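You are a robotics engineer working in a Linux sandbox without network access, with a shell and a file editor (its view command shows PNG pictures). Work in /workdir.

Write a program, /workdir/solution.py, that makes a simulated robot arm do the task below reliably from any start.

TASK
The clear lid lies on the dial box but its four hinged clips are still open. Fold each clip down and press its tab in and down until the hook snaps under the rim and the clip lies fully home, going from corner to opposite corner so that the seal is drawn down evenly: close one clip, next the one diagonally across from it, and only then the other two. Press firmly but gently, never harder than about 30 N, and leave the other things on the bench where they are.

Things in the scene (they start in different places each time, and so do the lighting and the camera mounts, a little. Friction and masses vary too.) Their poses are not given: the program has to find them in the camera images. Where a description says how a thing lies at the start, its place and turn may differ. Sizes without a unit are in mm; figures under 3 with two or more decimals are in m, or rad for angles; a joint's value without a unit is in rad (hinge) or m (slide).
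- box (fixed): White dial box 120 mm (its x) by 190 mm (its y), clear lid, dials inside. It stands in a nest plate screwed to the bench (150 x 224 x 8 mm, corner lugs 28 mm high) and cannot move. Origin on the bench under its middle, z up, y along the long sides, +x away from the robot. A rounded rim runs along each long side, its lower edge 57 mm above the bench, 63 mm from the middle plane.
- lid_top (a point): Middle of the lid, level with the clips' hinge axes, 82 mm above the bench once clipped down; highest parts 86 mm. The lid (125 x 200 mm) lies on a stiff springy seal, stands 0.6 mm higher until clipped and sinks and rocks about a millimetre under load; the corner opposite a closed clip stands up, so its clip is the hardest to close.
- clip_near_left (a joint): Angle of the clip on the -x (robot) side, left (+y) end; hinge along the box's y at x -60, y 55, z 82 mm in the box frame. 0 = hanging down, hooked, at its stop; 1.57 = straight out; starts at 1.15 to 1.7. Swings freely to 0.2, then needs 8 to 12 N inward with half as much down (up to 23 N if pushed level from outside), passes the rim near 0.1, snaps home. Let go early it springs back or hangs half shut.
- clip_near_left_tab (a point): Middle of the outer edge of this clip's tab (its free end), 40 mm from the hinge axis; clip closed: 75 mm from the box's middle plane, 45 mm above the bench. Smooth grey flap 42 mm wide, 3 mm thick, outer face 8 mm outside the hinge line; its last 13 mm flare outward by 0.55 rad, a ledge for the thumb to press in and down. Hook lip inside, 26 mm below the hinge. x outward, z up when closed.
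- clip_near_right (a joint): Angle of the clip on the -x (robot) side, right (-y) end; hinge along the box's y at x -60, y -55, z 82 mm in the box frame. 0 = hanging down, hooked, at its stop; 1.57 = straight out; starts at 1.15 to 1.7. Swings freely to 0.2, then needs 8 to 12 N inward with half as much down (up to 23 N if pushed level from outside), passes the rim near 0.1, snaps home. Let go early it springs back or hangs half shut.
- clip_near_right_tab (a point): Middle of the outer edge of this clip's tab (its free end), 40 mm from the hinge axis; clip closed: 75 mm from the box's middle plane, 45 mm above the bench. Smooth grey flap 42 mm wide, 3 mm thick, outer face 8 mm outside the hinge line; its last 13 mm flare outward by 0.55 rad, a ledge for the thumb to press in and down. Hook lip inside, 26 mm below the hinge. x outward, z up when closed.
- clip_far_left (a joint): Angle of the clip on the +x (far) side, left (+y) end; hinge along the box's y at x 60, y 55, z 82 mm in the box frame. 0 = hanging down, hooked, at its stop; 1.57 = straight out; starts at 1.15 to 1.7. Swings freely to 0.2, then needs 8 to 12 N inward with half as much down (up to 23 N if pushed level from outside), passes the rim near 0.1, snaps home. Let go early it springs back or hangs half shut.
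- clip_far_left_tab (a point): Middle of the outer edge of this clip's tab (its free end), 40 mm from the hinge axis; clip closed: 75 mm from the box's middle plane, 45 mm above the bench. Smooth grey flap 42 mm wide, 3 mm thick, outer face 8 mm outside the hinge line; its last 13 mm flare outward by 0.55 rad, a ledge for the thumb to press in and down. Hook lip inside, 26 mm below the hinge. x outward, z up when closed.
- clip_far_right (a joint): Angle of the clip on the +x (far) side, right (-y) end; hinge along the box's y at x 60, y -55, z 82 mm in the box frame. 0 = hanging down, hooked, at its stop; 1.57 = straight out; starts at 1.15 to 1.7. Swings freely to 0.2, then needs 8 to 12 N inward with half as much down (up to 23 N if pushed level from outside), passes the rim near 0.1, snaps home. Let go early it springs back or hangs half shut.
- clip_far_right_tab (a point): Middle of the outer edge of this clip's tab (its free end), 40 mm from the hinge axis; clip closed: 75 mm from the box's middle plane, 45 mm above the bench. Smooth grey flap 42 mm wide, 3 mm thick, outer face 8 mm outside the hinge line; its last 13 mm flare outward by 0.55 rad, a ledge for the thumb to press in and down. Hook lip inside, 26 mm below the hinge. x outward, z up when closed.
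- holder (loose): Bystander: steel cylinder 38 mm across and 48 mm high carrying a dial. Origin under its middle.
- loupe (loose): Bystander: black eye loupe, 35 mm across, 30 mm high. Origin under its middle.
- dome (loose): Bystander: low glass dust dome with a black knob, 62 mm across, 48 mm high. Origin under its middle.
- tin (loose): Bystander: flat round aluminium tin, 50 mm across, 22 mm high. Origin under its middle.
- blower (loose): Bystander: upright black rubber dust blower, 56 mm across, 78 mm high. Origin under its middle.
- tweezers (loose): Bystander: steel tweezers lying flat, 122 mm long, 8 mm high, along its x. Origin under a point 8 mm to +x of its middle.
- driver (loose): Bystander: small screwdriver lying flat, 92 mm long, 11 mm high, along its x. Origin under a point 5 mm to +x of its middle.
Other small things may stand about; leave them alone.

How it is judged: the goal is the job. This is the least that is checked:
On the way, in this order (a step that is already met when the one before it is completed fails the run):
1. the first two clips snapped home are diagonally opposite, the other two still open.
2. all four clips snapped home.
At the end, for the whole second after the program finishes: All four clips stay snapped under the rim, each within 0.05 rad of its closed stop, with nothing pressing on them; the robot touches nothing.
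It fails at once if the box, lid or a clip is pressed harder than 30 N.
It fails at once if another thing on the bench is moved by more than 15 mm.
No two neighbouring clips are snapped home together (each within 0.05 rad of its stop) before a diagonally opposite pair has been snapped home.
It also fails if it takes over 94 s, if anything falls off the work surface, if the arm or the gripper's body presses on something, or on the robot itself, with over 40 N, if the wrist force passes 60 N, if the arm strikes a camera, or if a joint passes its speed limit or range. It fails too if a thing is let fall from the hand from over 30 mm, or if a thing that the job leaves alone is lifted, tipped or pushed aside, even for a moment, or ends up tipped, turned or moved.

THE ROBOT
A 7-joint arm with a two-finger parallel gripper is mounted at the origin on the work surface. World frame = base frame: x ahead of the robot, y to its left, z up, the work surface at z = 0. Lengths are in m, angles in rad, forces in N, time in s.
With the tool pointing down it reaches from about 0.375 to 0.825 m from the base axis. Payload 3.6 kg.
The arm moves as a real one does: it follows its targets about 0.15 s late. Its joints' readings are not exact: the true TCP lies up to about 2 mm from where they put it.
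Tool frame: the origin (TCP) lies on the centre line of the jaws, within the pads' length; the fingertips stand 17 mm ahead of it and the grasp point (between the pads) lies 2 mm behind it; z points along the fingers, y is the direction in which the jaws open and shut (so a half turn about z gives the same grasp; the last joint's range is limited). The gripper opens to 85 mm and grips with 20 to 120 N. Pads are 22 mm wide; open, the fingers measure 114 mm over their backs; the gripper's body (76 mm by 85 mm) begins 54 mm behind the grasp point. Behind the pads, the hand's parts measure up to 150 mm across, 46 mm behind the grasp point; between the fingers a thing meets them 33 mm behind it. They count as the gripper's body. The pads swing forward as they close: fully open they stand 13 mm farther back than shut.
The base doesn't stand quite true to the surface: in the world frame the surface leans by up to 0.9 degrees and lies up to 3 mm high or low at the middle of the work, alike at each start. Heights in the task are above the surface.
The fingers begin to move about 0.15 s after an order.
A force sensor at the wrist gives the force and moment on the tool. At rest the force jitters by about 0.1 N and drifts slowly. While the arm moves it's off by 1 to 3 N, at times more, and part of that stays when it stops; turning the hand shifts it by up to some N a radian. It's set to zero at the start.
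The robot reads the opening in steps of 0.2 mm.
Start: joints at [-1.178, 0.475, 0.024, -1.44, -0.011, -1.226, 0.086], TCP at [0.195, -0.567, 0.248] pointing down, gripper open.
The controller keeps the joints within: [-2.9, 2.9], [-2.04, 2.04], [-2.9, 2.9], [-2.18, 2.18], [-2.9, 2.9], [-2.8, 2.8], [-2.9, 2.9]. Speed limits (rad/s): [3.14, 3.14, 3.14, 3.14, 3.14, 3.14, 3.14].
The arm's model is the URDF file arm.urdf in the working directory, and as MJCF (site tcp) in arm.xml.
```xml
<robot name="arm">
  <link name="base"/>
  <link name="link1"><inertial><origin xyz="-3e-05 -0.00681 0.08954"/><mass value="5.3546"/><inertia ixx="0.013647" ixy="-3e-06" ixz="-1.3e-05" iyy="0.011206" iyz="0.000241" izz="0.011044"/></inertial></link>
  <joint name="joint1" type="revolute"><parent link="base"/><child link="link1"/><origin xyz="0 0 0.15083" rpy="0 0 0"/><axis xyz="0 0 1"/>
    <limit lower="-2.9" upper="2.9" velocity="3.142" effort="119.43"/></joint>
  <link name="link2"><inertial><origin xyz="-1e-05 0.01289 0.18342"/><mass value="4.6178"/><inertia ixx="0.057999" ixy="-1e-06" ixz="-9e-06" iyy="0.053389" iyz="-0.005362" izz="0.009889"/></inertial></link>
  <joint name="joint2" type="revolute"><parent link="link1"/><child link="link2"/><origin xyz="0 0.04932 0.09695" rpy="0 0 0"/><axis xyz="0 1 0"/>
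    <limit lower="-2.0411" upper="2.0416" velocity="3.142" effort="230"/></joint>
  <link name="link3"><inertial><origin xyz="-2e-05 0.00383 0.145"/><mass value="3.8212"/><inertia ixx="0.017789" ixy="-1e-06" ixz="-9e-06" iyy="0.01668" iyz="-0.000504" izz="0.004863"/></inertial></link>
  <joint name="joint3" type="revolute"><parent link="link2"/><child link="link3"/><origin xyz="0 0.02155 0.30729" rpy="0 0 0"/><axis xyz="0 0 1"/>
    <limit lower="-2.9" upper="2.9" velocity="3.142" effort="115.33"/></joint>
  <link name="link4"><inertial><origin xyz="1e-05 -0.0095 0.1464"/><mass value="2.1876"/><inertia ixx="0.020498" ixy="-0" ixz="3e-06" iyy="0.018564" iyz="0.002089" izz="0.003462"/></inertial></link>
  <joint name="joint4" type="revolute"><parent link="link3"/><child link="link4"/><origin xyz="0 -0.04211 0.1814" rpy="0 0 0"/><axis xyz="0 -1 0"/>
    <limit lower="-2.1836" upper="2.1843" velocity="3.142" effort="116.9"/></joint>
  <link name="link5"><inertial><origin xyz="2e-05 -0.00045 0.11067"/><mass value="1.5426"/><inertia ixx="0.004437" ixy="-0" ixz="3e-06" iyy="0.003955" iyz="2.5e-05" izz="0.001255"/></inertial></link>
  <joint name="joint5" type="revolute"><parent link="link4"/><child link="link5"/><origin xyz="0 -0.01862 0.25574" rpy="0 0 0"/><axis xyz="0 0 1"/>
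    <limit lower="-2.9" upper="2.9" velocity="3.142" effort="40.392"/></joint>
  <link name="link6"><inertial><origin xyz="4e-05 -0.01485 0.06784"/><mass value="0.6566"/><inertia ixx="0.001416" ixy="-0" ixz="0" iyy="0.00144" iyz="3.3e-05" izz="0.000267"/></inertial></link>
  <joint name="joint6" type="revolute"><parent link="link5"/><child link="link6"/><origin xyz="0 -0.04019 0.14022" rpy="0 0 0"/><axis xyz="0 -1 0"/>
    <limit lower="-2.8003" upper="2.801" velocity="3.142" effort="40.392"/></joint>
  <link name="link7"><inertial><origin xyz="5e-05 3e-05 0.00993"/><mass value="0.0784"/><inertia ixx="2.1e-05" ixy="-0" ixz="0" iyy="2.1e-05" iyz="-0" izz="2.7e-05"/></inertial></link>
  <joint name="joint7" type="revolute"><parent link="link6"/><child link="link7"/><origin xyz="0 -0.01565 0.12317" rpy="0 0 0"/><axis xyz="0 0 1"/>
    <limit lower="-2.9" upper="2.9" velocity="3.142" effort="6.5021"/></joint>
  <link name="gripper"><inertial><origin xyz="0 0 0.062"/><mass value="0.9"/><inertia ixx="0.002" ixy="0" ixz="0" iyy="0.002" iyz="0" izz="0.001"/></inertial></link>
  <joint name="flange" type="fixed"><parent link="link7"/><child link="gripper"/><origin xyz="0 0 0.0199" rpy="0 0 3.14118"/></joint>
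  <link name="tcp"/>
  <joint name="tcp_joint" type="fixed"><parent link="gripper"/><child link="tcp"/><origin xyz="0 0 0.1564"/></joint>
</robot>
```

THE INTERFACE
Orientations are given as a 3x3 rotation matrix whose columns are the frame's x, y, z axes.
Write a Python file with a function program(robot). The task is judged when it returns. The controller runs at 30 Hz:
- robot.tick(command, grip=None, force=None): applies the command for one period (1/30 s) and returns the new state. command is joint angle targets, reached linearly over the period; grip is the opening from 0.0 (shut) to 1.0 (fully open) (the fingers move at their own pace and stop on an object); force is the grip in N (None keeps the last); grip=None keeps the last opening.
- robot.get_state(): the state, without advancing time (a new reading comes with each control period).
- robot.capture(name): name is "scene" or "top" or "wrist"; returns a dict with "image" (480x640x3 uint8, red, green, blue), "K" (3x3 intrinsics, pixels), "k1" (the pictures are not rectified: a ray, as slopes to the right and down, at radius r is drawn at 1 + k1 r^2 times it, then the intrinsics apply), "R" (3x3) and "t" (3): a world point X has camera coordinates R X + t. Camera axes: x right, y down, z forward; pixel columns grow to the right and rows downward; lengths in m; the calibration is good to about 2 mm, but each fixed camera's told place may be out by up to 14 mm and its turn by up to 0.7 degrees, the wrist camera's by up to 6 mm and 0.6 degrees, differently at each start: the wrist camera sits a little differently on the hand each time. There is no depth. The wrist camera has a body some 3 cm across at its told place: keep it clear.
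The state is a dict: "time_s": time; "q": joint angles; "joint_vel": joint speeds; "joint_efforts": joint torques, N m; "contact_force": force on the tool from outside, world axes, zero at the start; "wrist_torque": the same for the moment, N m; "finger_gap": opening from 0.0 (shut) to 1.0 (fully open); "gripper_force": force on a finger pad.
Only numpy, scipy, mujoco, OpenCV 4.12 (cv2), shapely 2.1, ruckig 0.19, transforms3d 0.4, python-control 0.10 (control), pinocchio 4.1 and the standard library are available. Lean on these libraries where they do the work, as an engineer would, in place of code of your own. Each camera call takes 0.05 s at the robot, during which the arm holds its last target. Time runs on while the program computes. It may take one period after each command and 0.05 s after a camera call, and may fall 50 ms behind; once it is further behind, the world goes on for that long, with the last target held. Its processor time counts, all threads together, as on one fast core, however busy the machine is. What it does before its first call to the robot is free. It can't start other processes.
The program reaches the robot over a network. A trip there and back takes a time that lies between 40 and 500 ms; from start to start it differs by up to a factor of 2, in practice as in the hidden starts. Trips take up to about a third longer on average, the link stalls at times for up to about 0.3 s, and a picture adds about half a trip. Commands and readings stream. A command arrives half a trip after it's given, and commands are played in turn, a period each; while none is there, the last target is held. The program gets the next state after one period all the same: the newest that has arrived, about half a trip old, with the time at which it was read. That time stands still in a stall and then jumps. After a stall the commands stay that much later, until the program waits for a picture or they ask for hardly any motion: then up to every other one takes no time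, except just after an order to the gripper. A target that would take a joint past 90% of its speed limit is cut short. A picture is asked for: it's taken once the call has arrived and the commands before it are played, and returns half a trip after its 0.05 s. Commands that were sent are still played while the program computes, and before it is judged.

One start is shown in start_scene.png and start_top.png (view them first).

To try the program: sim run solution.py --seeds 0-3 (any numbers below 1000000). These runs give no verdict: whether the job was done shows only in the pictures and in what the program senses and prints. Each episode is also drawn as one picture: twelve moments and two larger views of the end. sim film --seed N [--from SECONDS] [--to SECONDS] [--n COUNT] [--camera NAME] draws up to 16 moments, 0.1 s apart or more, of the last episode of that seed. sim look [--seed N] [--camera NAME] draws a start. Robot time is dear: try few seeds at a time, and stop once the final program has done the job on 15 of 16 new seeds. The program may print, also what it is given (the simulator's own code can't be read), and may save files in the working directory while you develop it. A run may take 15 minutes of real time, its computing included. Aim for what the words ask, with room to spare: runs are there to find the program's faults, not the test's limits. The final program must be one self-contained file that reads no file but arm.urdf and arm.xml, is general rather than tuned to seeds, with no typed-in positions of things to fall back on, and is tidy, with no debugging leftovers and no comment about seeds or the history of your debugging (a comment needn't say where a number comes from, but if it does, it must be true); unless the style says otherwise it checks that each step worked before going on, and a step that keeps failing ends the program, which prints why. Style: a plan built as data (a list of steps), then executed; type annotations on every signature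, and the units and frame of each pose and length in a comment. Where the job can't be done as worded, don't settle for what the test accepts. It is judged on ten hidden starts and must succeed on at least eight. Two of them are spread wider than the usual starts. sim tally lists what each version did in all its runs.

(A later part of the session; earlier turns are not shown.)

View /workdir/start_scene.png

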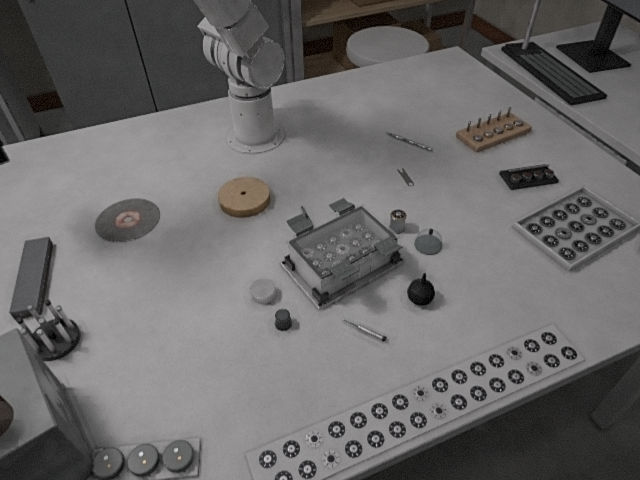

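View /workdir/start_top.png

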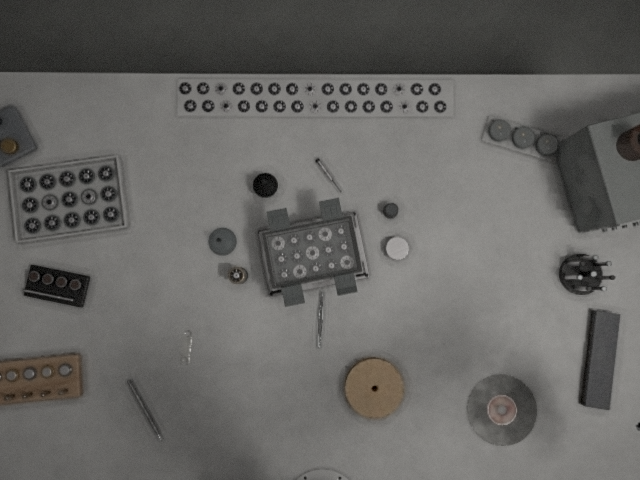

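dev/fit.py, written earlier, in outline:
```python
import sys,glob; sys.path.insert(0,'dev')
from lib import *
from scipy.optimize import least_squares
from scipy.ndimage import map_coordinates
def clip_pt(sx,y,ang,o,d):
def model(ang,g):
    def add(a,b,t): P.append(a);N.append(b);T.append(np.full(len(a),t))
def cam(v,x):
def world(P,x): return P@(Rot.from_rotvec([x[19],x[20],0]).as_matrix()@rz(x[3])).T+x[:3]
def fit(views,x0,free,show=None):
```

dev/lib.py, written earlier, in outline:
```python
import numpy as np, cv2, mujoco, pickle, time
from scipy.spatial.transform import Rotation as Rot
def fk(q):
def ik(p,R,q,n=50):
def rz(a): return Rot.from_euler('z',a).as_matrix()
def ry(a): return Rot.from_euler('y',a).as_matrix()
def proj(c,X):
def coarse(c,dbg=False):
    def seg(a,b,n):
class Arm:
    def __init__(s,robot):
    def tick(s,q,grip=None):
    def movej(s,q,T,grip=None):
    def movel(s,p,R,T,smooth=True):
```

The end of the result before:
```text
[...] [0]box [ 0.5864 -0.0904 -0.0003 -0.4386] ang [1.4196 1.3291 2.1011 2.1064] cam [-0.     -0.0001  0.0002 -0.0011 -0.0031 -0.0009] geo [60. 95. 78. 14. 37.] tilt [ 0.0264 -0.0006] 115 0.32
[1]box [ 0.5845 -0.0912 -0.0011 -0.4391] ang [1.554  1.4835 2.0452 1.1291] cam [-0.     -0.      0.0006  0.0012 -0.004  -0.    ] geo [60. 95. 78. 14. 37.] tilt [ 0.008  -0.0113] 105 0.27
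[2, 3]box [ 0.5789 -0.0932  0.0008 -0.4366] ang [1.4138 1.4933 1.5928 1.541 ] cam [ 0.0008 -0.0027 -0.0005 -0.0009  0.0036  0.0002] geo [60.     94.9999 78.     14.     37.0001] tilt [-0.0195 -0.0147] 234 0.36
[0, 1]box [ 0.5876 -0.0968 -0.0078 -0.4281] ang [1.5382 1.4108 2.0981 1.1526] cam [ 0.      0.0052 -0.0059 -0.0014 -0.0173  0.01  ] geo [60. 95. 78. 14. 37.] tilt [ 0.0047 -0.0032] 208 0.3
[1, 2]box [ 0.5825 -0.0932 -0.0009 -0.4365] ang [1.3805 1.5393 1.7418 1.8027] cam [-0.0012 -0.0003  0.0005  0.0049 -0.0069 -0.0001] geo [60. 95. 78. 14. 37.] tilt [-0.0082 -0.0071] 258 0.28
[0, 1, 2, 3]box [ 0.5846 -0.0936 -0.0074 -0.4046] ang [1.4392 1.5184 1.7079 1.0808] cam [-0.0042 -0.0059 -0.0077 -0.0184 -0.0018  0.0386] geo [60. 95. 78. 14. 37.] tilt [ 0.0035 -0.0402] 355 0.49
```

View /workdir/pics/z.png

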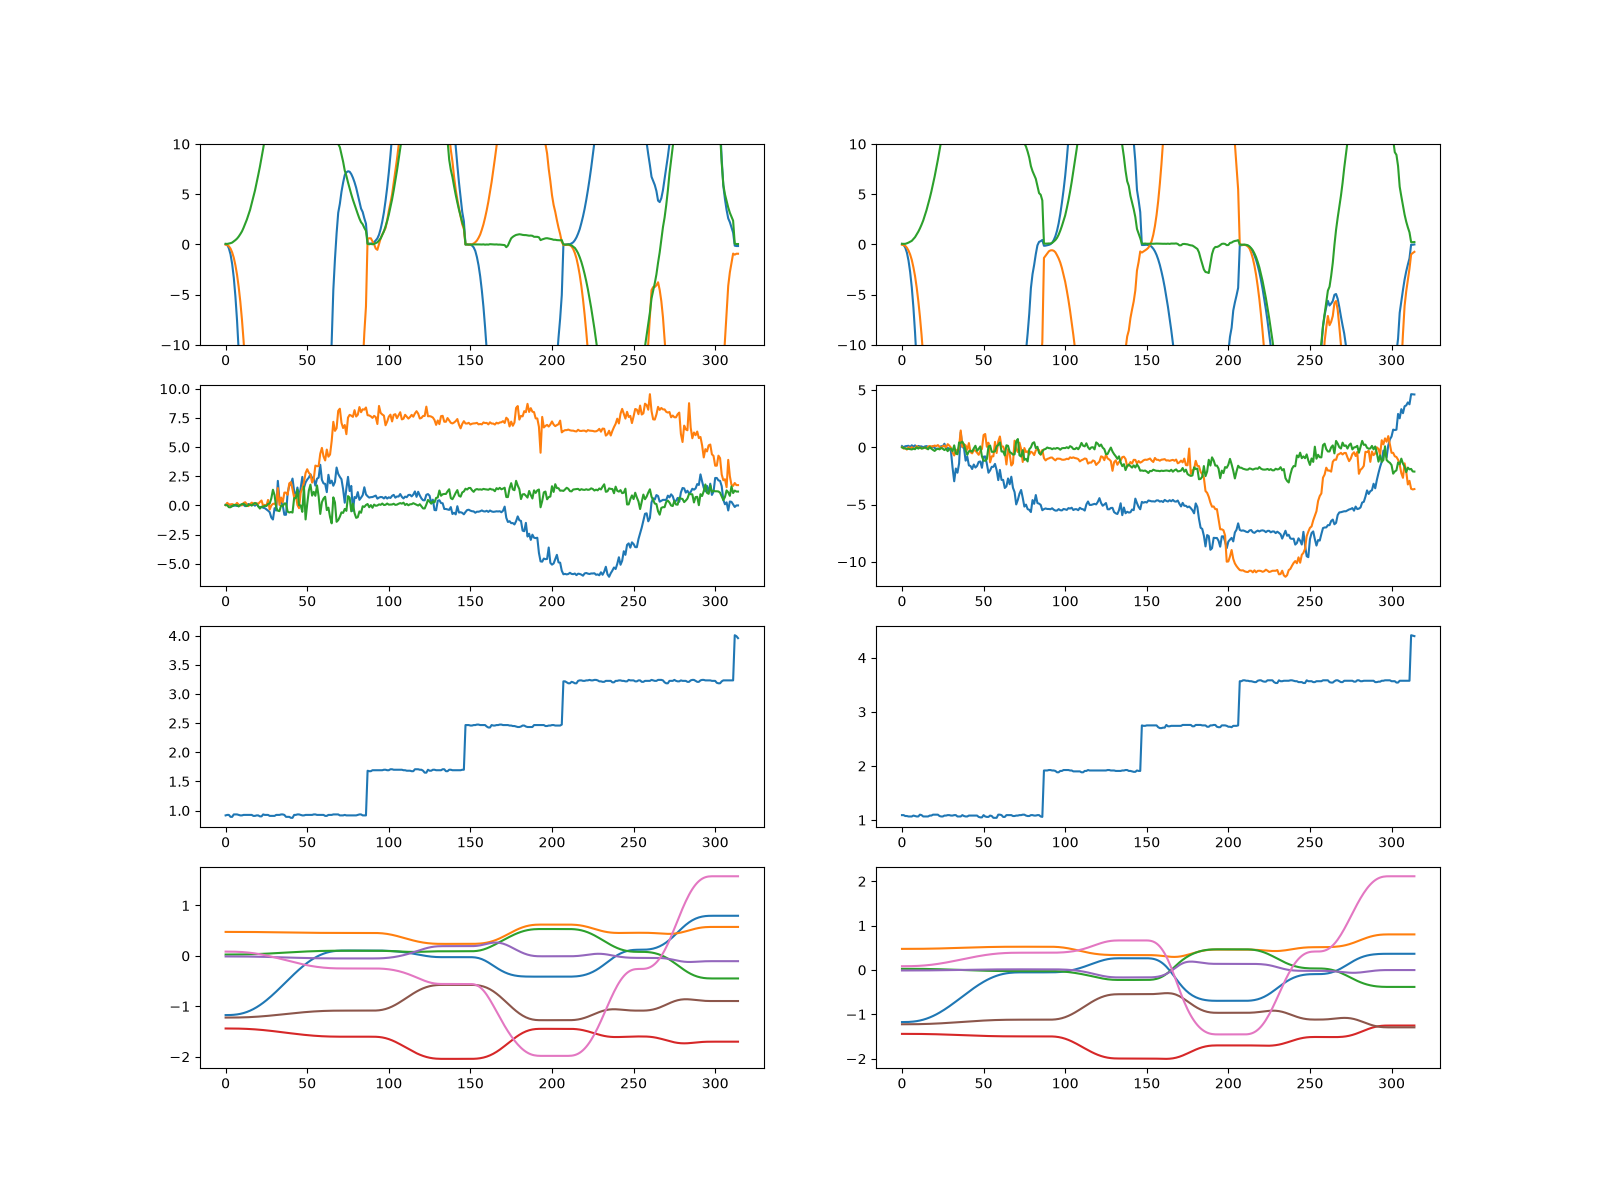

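```bash
cd /workdir; python - <<'E'
import sys,glob; sys.path.insert(0,'dev')
from fit import *
d=pickle.load(open(sorted(glob.glob('data/p1_*'))[1],'rb')); V=d['views']
fit(V,[.583,-.093,-.437],False,'pics/f1.png')
fit(V,[.583,-.093,-.437],True)
for v in V: print(v['K'].ravel(),v['k1'])
E
```

View /workdir/pics/f1.png

```text
box [ 0.5816 -0.0871 -0.0394 -0.4019] ang [1.3911 1.5183 1.6402 1.6313] cam [ 0.0054  0.003  -0.0394 -0.0053 -0.0147  0.0339] geo [59.9999 94.9999 77.9999 14.0001 37.0002] tilt [-0.0125 -0.0231] 571 0.51
box [ 0.5805 -0.0866 -0.0379 -0.4031] ang [1.3071 1.4037 1.6635 1.6609] cam [ 0.0043  0.0039 -0.0386 -0.0019 -0.0116  0.0323] geo [59.9302 95.3274 75.763  12.7173 38.4765] tilt [-0.005  -0.0097] 609 0.34
[381.2966   0.     324.5501   0.     381.2966 244.6796   0.       0.       1.    ] -0.02989292514231405
[381.2966   0.     324.5501   0.     381.2966 244.6796   0.       0.       1.    ] -0.02989292514231405
[381.2966   0.     324.5501   0.     381.2966 244.6796   0.       0.       1.    ] -0.02989292514231405
[381.2966   0.     324.5501   0.     381.2966 244.6796   0.       0.       1.    ] -0.02989292514231405
```

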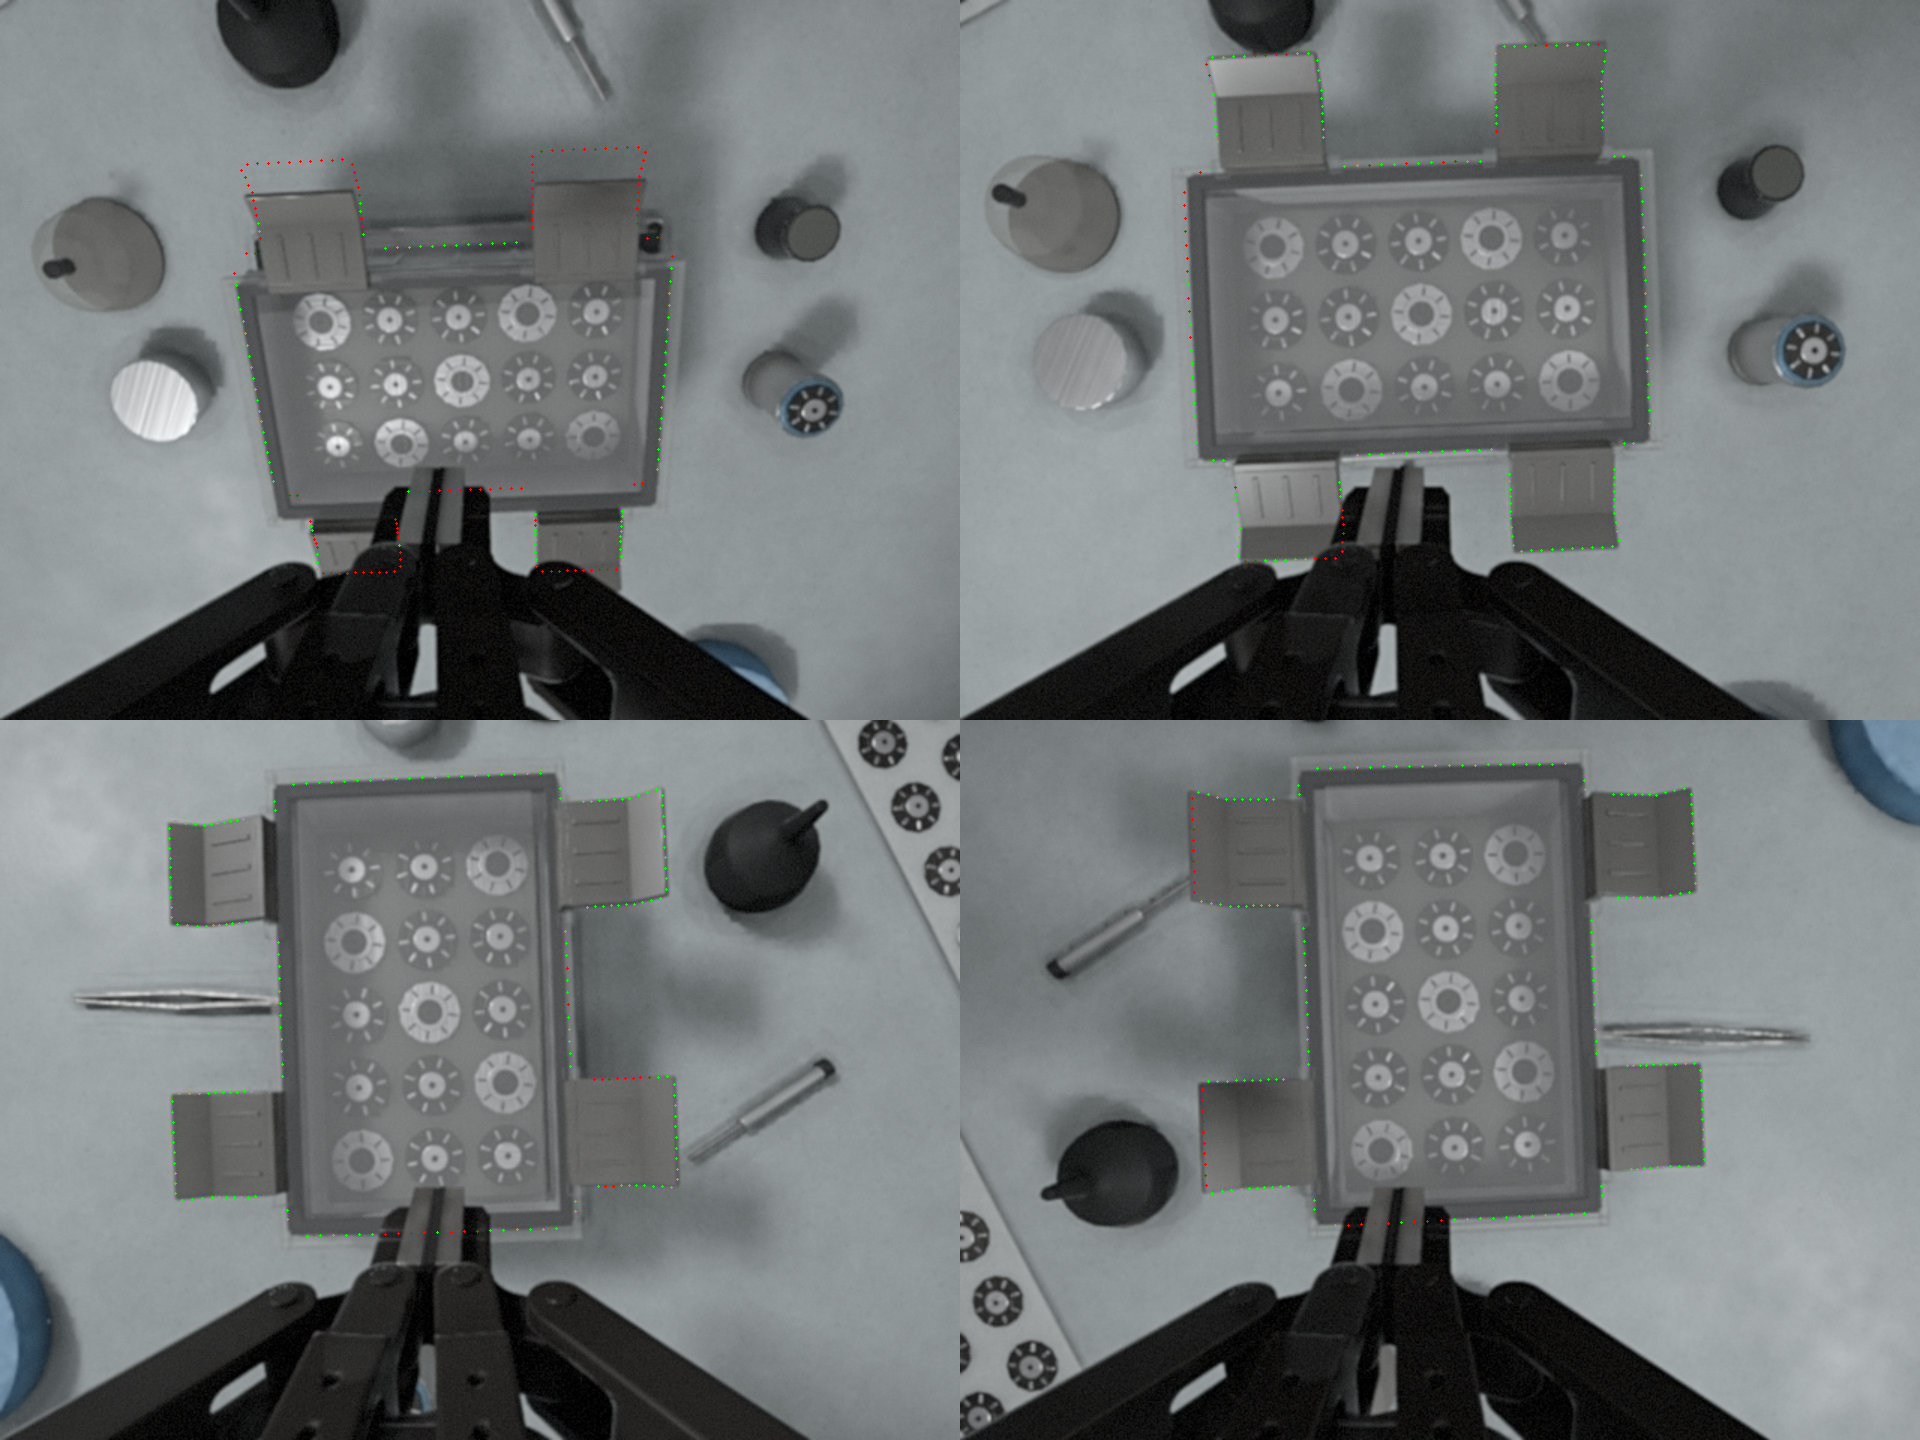

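```bash
cd /workdir; mkdir -p looks; for s in $(seq 3 26); do f=$(sim look --seed $s --camera top | awk '{print $2}'); mv $f looks/top_$s.png; done
python - <<'E'
import sys,glob; sys.path.insert(0,'dev')
from lib import *
ims=[cv2.imread(f'looks/top_{s}.png')[110:480,170:470] for s in range(3,27)]
cv2.imwrite('pics/z.png',np.vstack([np.hstack(ims[i:i+6]) for i in range(0,24,6)]))
for r in(.40,.42,.44,.46,.48,.5):
  row=[]
  for b in(0,5,10,15,20):
    R=ry(-np.radians(b))@DOWN; p=np.array([r,0,.051])-R@[.011,0,.017]
    row.append(ik(p,R,np.array([0,.5,0,-1.8,0,-.8,0]))[3])
  print(r,np.array(row))
E
```

View /workdir/pics/z.png

```text
0.4 [-2.2025 -2.2702 -2.3374 -2.4025 -2.4655]
0.42 [-2.1534 -2.2219 -2.2898 -2.3558 -2.4196]
0.44 [-2.1036 -2.173  -2.2417 -2.3087 -2.3731]
0.46 [-2.0532 -2.1235 -2.193  -2.2609 -2.326 ]
0.48 [-2.0019 -2.0734 -2.1437 -2.2124 -2.2783]
0.5 [-1.9498 -2.0224 -2.0937 -2.1633 -2.2301]
```

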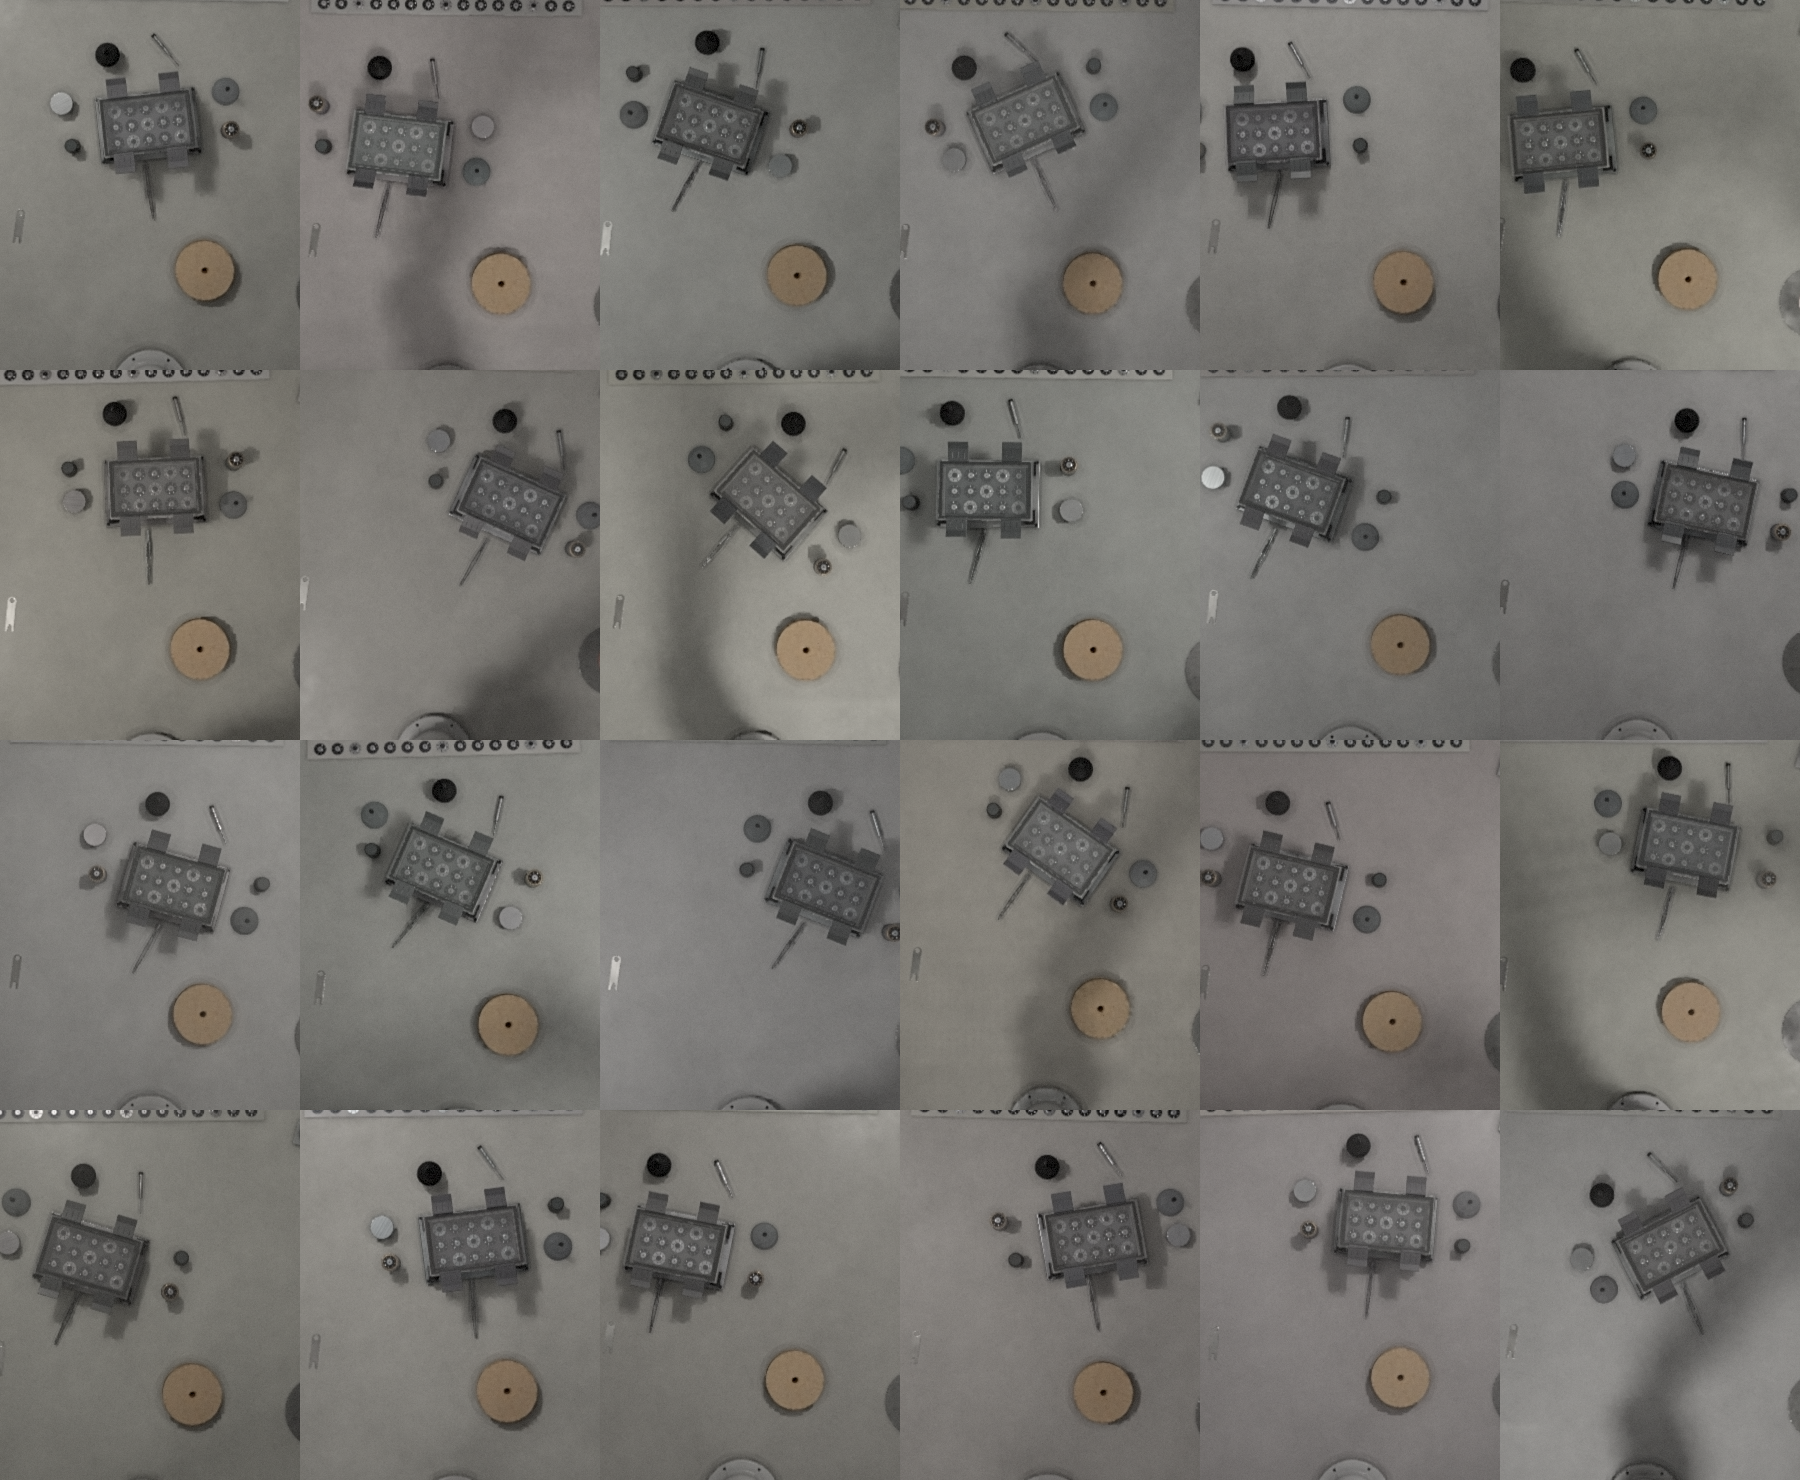

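```bash
cd /workdir; cat > dev/part_head.py <<'E'
from __future__ import annotations

from collections import deque
from dataclasses import dataclass, field
from typing import Any, Callable

import cv2
import mujoco
import numpy as np
from ruckig import InputParameter, Ruckig, Trajectory
from scipy.interpolate import make_interp_spline
from scipy.ndimage import map_coordinates
from scipy.optimize import least_squares
from scipy.spatial.transform import Rotation

cv2.setNumThreads(1)

Array = np.ndarray
Picture = dict[str, Any]  # as returned by robot.capture

PERIOD = 1 / 30  # s

# The box. Lengths in m, box frame.
SEAL_HALF = np.array([0.060, 0.095])  # half sizes (x, y) of the dark seal's outer edge
SEAL_WIDTH = 0.007
SEAL_Z = 0.0775
LID_Z = 0.0826  # top face of the unclipped lid
HINGE = np.array([0.060, 0.055, 0.082])  # middle of the far left hinge; the others mirror it
CLIP_HALF_WIDTH = 0.021
OPEN_TAB_X = 0.097  # about where the free end of an open clip stands


class StepFailed(Exception):
    """A step did not do its job; the message says why."""


@dataclass(frozen=True)
class Pose:
    """A frame seen from its parent: origin p (m) and axes as the columns of R."""

    p: Array
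    R: Array

    def apply(self, points: Array) -> Array:
        """Points (m) given in this frame, expressed in the parent frame."""
        return points @ self.R.T + self.p

    def __matmul__(self, child: Pose) -> Pose:
        return Pose(self.apply(child.p), self.R @ child.R)


def turn(axis: str, angle: float) -> Array:
    """Rotation matrix for an angle (rad) about the axis "x", "y" or "z"."""
    return Rotation.from_euler(axis, angle).as_matrix()

E
cat > dev/part_vision.py <<'E'

# --------------------------------------------------------------------------- vision


def project(picture: Picture, points: Array) -> Array:
    """Pixels (column, row) at which points (m, world frame) are drawn."""
    seen = points @ picture["R"].T + picture["t"]
    slopes = seen[..., :2] / seen[..., 2:]
    slopes = slopes * (1 + picture["k1"] * np.sum(slopes**2, axis=-1, keepdims=True))
    return slopes * np.diag(picture["K"])[:2] + picture["K"][:2, 2]


def log_brightness(picture: Picture) -> Array:
    """Logarithm of the grey level, so that an edge is as strong in shade as in light."""
    grey = cv2.cvtColor(picture["image"], cv2.COLOR_RGB2GRAY).astype(np.float32)
    return cv2.GaussianBlur(np.log(grey + 10), (0, 0), 0.8)


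def mirrored_edges(segments: list[tuple[tuple[float, float], ...]]) -> tuple[Array, Array]:
    """Points every 2 mm (m, box frame, at the seal's height) and their dark-to-light normals.

    Each segment is (start, end, normal) in the box's +x +y quarter and is mirrored into all four.
    """
    points, normals = [], []
    for start, end, normal in segments:
        count = round(np.linalg.norm(np.subtract(end, start)) / 0.002) + 1
        for signs in ([1, 1], [1, -1], [-1, 1], [-1, -1]):
            points += [[*xy * signs, SEAL_Z] for xy in np.linspace(start, end, count)]
            normals += [[*np.multiply(normal, signs), 0.0]] * count
    return np.array(points), np.array(normals)


def seal_edges() -> tuple[Array, Array]:
    """The seal's outer edge where no clip covers it (m, box frame), with its normals."""
    x, y = SEAL_HALF
    clear = CLIP_HALF_WIDTH + 0.005
    return mirrored_edges([
        ((0.001, y), (x - 0.005, y), (0, 1)),
        ((x, 0.001), (x, HINGE[1] - clear), (1, 0)),
        ((x, HINGE[1] + clear), (x, y - 0.004), (1, 0)),
    ])


def box_outline() -> tuple[Array, Array]:
    """Both edges of the seal and the outlines of the open clips (m, box frame), with normals."""
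    x, y = SEAL_HALF - SEAL_WIDTH
    low, high = HINGE[1] - CLIP_HALF_WIDTH, HINGE[1] + CLIP_HALF_WIDTH
    others = mirrored_edges([
        ((0.001, y), (x, y), (0, -1)),
        ((x, 0.001), (x, y), (-1, 0)),
        ((HINGE[0] + 0.008, low), (OPEN_TAB_X, low), (0, -1)),
        ((HINGE[0] + 0.008, high), (OPEN_TAB_X, high), (0, 1)),
        ((OPEN_TAB_X, low), (OPEN_TAB_X, high), (1, 0)),
    ])
    points, normals = (np.vstack(pair) for pair in zip(seal_edges(), others))
    return points, normals


def match_outline(picture: Picture, middle: Array, reach: float, yaws: Array) -> tuple[Pose, float]:
    """Best place of the box's outline in a picture: box pose (world frame) and a score up to 1.

    Tries every yaw (rad) at every place within reach (m) of middle (m, world x and y).
    """
    cell, half = 0.002, 64  # m per cell of the plan view; cells from template middle to edge
    count = half + round(reach / cell)
    steps = cell * np.arange(-count, count + 1)
    xs, ys = np.meshgrid(middle[0] + steps, middle[1] + steps, indexing="ij")
    pixels = project(picture, np.dstack([xs, ys, np.full_like(xs, SEAL_Z)])).astype(np.float32)
    plan = cv2.remap(log_brightness(picture), pixels, None, cv2.INTER_LINEAR, borderValue=np.nan)
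    slope = np.nan_to_num(np.dstack(np.gradient(cv2.GaussianBlur(plan, (0, 0), 0.7))))
    slope /= np.linalg.norm(slope, axis=2, keepdims=True) + 0.02

    points, normals = box_outline()
    best, best_score = None, -np.inf
    for yaw in yaws:
        R = turn("z", yaw)
        cells = np.round((points @ R.T)[:, :2] / cell).astype(int) + half
        template = np.zeros((2 * half + 1, 2 * half + 1, 2), np.float32)
        np.add.at(template, tuple(cells.T), (normals @ R.T)[:, :2] / len(points))
        _, score, _, (j, i) = cv2.minMaxLoc(cv2.matchTemplate(slope, template, cv2.TM_CCORR))
        if score > best_score:
            place = np.array([xs[i + half, j + half], ys[i + half, j + half], 0.0])
            best, best_score = Pose(place, R), score
    return best, best_score


def find_seal_edge(picture: Picture, box: Pose, reach: float) -> tuple[Array, Array, Array]:
    """Look for the seal's edge within reach (pixels) of where the box pose (world frame) puts it.

    Returns the points found (m, box frame), their pixels and the edge's normals in the picture.
    """
    points, normals = seal_edges()
    pixels = project(picture, box.apply(points))
    across = project(picture, box.apply(points + 0.001 * normals)) - pixels
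    across /= np.linalg.norm(across, axis=1, keepdims=True)
    offsets = np.arange(-reach - 0.5, reach + 0.6, 0.25)
    samples = pixels[:, None] + offsets[:, None] * across[:, None]
    profiles = map_coordinates(log_brightness(picture), samples[..., ::-1].transpose(2, 0, 1), order=1)
    rises = profiles[:, 4:] - profiles[:, :-4]
    steepest = rises.argmax(axis=1)
    off_the_black_hand = profiles.min(axis=1) > np.median(profiles.min(axis=1)) - 0.5
    found = off_the_black_hand & (rises.max(axis=1) > 0.03) & (0 < steepest) & (steepest < rises.shape[1] - 1)
    pixels = pixels + offsets[2:-2][steepest, None] * across
    return points[found], pixels[found], across[found]


def fit_box(views: list[tuple[Picture, Pose]]) -> Pose:
    """Box pose (world frame) from wrist pictures, each with a rough box pose (world frame).

    The error of the camera's mount is fitted too: it turns with the hand and the box does not.
    """
    rough = views[-1][1]
    # Expected sizes of: box shift (m) and turn (rad), camera shift (m) and turn (rad).
    spread = np.array([0.02, 0.02, 0.003, 0.01, 0.01, 0.1] + [0.003] * 3 + [0.005] * 3)

    def box_at(x: Array) -> Pose:
        return Pose(rough.p + x[:3], Rotation.from_rotvec(x[3:6]).as_matrix() @ rough.R)

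    def remounted(picture: Picture, x: Array) -> Picture:
        R = Rotation.from_rotvec(x[9:]).as_matrix()
        return {**picture, "R": R @ picture["R"], "t": R @ picture["t"] + x[6:9]}

    def misses(x: Array) -> list[Array]:
        return [
            np.sum((project(remounted(picture, x), box_at(x).apply(points)) - pixels) * across, axis=1)
            for (picture, _), (points, pixels, across) in zip(views, edges)
        ]

    def cost(x: Array) -> Array:
        miss = np.concatenate(misses(x))
        return np.concatenate([miss / (1 + (miss / 0.5) ** 2) ** 0.25, x / spread])

    edges = [find_seal_edge(picture, box, 6.0) for picture, box in views]
    x = np.zeros(12)
    for reach in (3.0, 2.0, 2.0):
        x = least_squares(cost, x, x_scale=spread, max_nfev=15).x
        edges = [find_seal_edge(remounted(picture, x), box_at(x), reach) for picture, _ in views]
    share = min(np.sum(np.abs(miss) < 1.0) for miss in misses(x)) / len(seal_edges()[0])
    #DBG print('fit',x.round(4),share,[np.median(abs(m)).round(2) for m in misses(x)])
    if share < 0.5:
        raise StepFailed(f"only {share:.0%} of the seal's edge lies where the fitted box puts it")
    return box_at(x)

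E
cat dev/part_head.py dev/part_vision.py | sed 's/#DBG //' > dev/vis.py
python - <<'E'
import sys,glob,pickle,time; sys.path.insert(0,'dev')
from vis import *
np.set_printoptions(precision=4,suppress=True,linewidth=160)
yaw=lambda b: np.arctan2(b.R[1,0],b.R[0,0])
for f in sorted(glob.glob('data/p1_*')):
    d=pickle.load(open(f,'rb')); t=time.process_time()
    b,s=match_outline(d['top'],np.array([.6,0]),.26,np.radians(np.arange(-90,90,3))); print(b.p,yaw(b),s,time.process_time()-t)
    V=[]
    for v in d['views']:
        t=time.process_time(); b2,s=match_outline(v,b.p,.04,yaw(b)+np.radians(np.arange(-6,6.1,1))); print('  ',b2.p,yaw(b2),s,time.process_time()-t); V.append((v,b2))
    for sub in([2,3],[2,1],[3,1],[3,0],[2,3,1],[0,1,2,3]):
        t=time.process_time(); B=fit_box([V[k] for k in sub]); print(sub,B.p,yaw(B),B.R[:,2],time.process_time()-t)
for s in range(3,27):
    c=dict(d['top']); c['image']=cv2.imread(f'looks/top_{s}.png')[:,:,::-1].copy()
    b,sc=match_outline(c,np.array([.6,0]),.26,np.radians(np.arange(-90,90,3)))
    u=project(c,b.apply(np.array([[x,y,.08] for x,y in[(-.1,-.11),(.1,-.11),(.1,.11),(-.1,.11)]])))
    cv2.fillPoly(c['image'],[u.astype(np.int32)],(100,100,100))
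    b2,sc2=match_outline(c,np.array([.6,0]),.26,np.radians(np.arange(-90,90,3)))
    print(s,b.p,round(yaw(b),2),round(sc,2),round(sc2,2))
E
```

```text
[0.566 0.06  0.   ] 0.41887902047863906 0.6444759368896484 0.493343887
   [0.57  0.042 0.   ] 0.4363323129985824 0.5283758640289307 0.0413328260000001
   [0.568 0.042 0.   ] 0.4363323129985824 0.7052940726280212 0.04356187999999994
   [0.572 0.038 0.   ] 0.4363323129985824 0.6108009815216064 0.0398315629999999
   [0.574 0.046 0.   ] 0.4363323129985824 0.6978179216384888 0.043701442000000146
fit [-0.0008 -0.0045 -0.0011  0.0018 -0.0059 -0.0017 -0.0026  0.0025  0.0011 -0.001  -0.0011 -0.0004] 0.8673469387755102 [np.float64(0.25), np.float64(0.25)]
[2, 3] [ 0.5732  0.0415 -0.0011] 0.4346388837063862 [-0.0059 -0.0018  1.    ] 0.092060794
fit [ 0.0049 -0.0004 -0.0013 -0.0032 -0.0016  0.     -0.003   0.0024  0.0013 -0.0018 -0.0001 -0.0005] 0.7653061224489796 [np.float64(0.25), np.float64(0.25)]
[2, 1] [ 0.5729  0.0416 -0.0013] 0.43636583945405855 [-0.0016  0.0032  1.    ] 0.10386637799999998
fit [ 0.005  -0.001  -0.0014 -0.01   -0.008  -0.0009 -0.0023  0.002   0.0014 -0.0018 -0.0034 -0.0003] 0.9387755102040817 [np.float64(0.25), np.float64(0.25)]
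[3, 1] [ 0.573   0.041  -0.0014] 0.4354015043861986 [-0.008   0.01    0.9999] 0.07920795699999994
fit [ 0.0031 -0.0006 -0.0008 -0.0011 -0.0094 -0.0019 -0.0029  0.0028  0.0018  0.0005 -0.001  -0.0002] 0.8724489795918368 [np.float64(0.25), np.float64(0.25)]
[3, 0] [ 0.5731  0.0414 -0.0008] 0.43443534082529217 [-0.0094  0.0011  1.    ] 0.08742022699999996
fit [ 0.005  -0.0007 -0.0013 -0.0059 -0.0053 -0.0008 -0.0017  0.0029  0.0015  0.001  -0.005  -0.0005] 0.7448979591836735 [np.float64(0.25), np.float64(0.25), np.float64(0.25)]
[2, 3, 1] [ 0.573   0.0413 -0.0013] 0.4355833382283577 [-0.0053  0.0059  1.    ] 0.11709677499999982
fit [-0.0009 -0.0046 -0.     -0.0043 -0.0072 -0.0013 -0.0018  0.0028  0.0027  0.0008 -0.0047 -0.0009] 0.7602040816326531 [np.float64(0.25), np.float64(0.25), np.float64(0.25), np.float64(0.25)]
[0, 1, 2, 3] [ 0.5731  0.0414 -0.    ] 0.4350301300842602 [-0.0072  0.0043  1.    ] 0.1327383900000001
[ 0.59  -0.086  0.   ] -0.47123889803846897 0.6150762438774109 0.5078641030000002
   [ 0.576 -0.086  0.   ] -0.4363323129985824 0.5474108457565308 0.036572247999999696
   [ 0.576 -0.086  0.   ] -0.4363323129985824 0.6977283954620361 0.038868522999999655
   [ 0.58  -0.092  0.   ] -0.4363323129985824 0.587393581867218 0.03590624699999978
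   [ 0.58  -0.082  0.   ] -0.4363323129985824 0.6962954998016357 0.03606272400000021
fit [ 0.0008 -0.004  -0.0004 -0.0038 -0.0127  0.      0.0029  0.0037  0.0004  0.     -0.0037  0.0002] 0.826530612244898 [np.float64(0.25), np.float64(0.25)]
[2, 3] [ 0.5808 -0.086  -0.0004] -0.4363312404071069 [-0.0127  0.0038  0.9999] 0.07662450499999984
fit [ 0.0039  0.0003 -0.0005  0.0027 -0.006   0.0008  0.0023  0.0034  0.0005  0.0003  0.0001  0.0001] 0.8163265306122449 [np.float64(0.25), np.float64(0.25)]
[2, 1] [ 0.5799 -0.0857 -0.0005] -0.4355874966089696 [-0.006  -0.0027  1.    ] 0.06438659599999985
fit [ 0.0046 -0.0006 -0.0005 -0.0075 -0.0079  0.      0.0032  0.0037  0.0006 -0.0015 -0.0037  0.0002] 0.8775510204081632 [np.float64(0.25), np.float64(0.25)]
[3, 1] [ 0.5806 -0.0866 -0.0005] -0.4362691785412934 [-0.0079  0.0075  0.9999] 0.07503820800000005
fit [ 0.0046 -0.0002 -0.0003 -0.0058 -0.016  -0.0014  0.0024  0.0041  0.0006  0.0003 -0.0028 -0.0009] 0.8622448979591837 [np.float64(0.25), np.float64(0.25)]
[3, 0] [ 0.5806 -0.0862 -0.0003] -0.4377740084678249 [-0.016   0.0058  0.9999] 0.09218089900000015
fit [ 0.0045  0.0001 -0.0004  0.0021 -0.0091  0.0003  0.0013  0.0044  0.0005  0.0027  0.0031  0.0009] 0.8418367346938775 [np.float64(0.5), np.float64(0.25), np.float64(0.25)]
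[2, 3, 1] [ 0.5805 -0.0859 -0.0004] -0.4360549275733057 [-0.0091 -0.0021  1.    ] 0.13282258899999988
fit [ 0.0007 -0.0041  0.0018 -0.0014 -0.0135  0.0082  0.0024  0.0044  0.0027  0.0019 -0.0025  0.0088] 0.8418367346938775 [np.float64(0.25), np.float64(0.5), np.float64(0.25), np.float64(0.25)]
[0, 1, 2, 3] [ 0.5807 -0.0861  0.0018] -0.42813348066118795 [-0.0135  0.0013  0.9999] 0.18795044800000005
3 [ 0.59 -0.01  0.  ] 0.1 0.47 0.22
4 [0.546 0.096 0.   ] -0.16 0.4 0.22
5 [0.588 0.068 0.   ] -0.37 0.54 0.19
6 [0.598 0.038 0.   ] 0.42 0.62 0.19
7 [0.574 0.142 0.   ] 0.05 0.44 0.22
8 [0.554 0.172 0.   ] 0.1 0.7 0.2
9 [ 0.602 -0.028  0.   ] 0.05 0.46 0.22
10 [ 0.568 -0.142  0.   ] -0.42 0.33 0.21
11 [ 0.576 -0.054  0.   ] -0.73 0.49 0.21
12 [0.598 0.118 0.   ] 0.0 0.64 0.19
13 [0.596 0.104 0.   ] -0.37 0.51 0.22
14 [ 0.572 -0.132  0.   ] -0.26 0.41 0.26
15 [ 0.544 -0.064  0.   ] -0.26 0.43 0.2
16 [0.578 0.002 0.   ] -0.42 0.47 0.22
17 [ 0.54  -0.176  0.   ] -0.37 0.57 0.18
18 [ 0.624 -0.038  0.   ] -0.63 0.55 0.21
19 [0.546 0.11  0.   ] -0.26 0.51 0.2
20 [ 0.626 -0.096  0.   ] -0.21 0.63 0.23
21 [0.544 0.11  0.   ] -0.31 0.52 0.2
22 [ 0.576 -0.066  0.   ] 0.1 0.61 0.27
23 [0.566 0.136 0.   ] -0.16 0.28 0.24
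24 [ 0.584 -0.108  0.   ] 0.16 0.6 0.18
25 [ 0.58  -0.058  0.   ] 1.47 0.27 0.22
26 [ 0.564 -0.06   0.   ] 0.47 0.31 0.2
```

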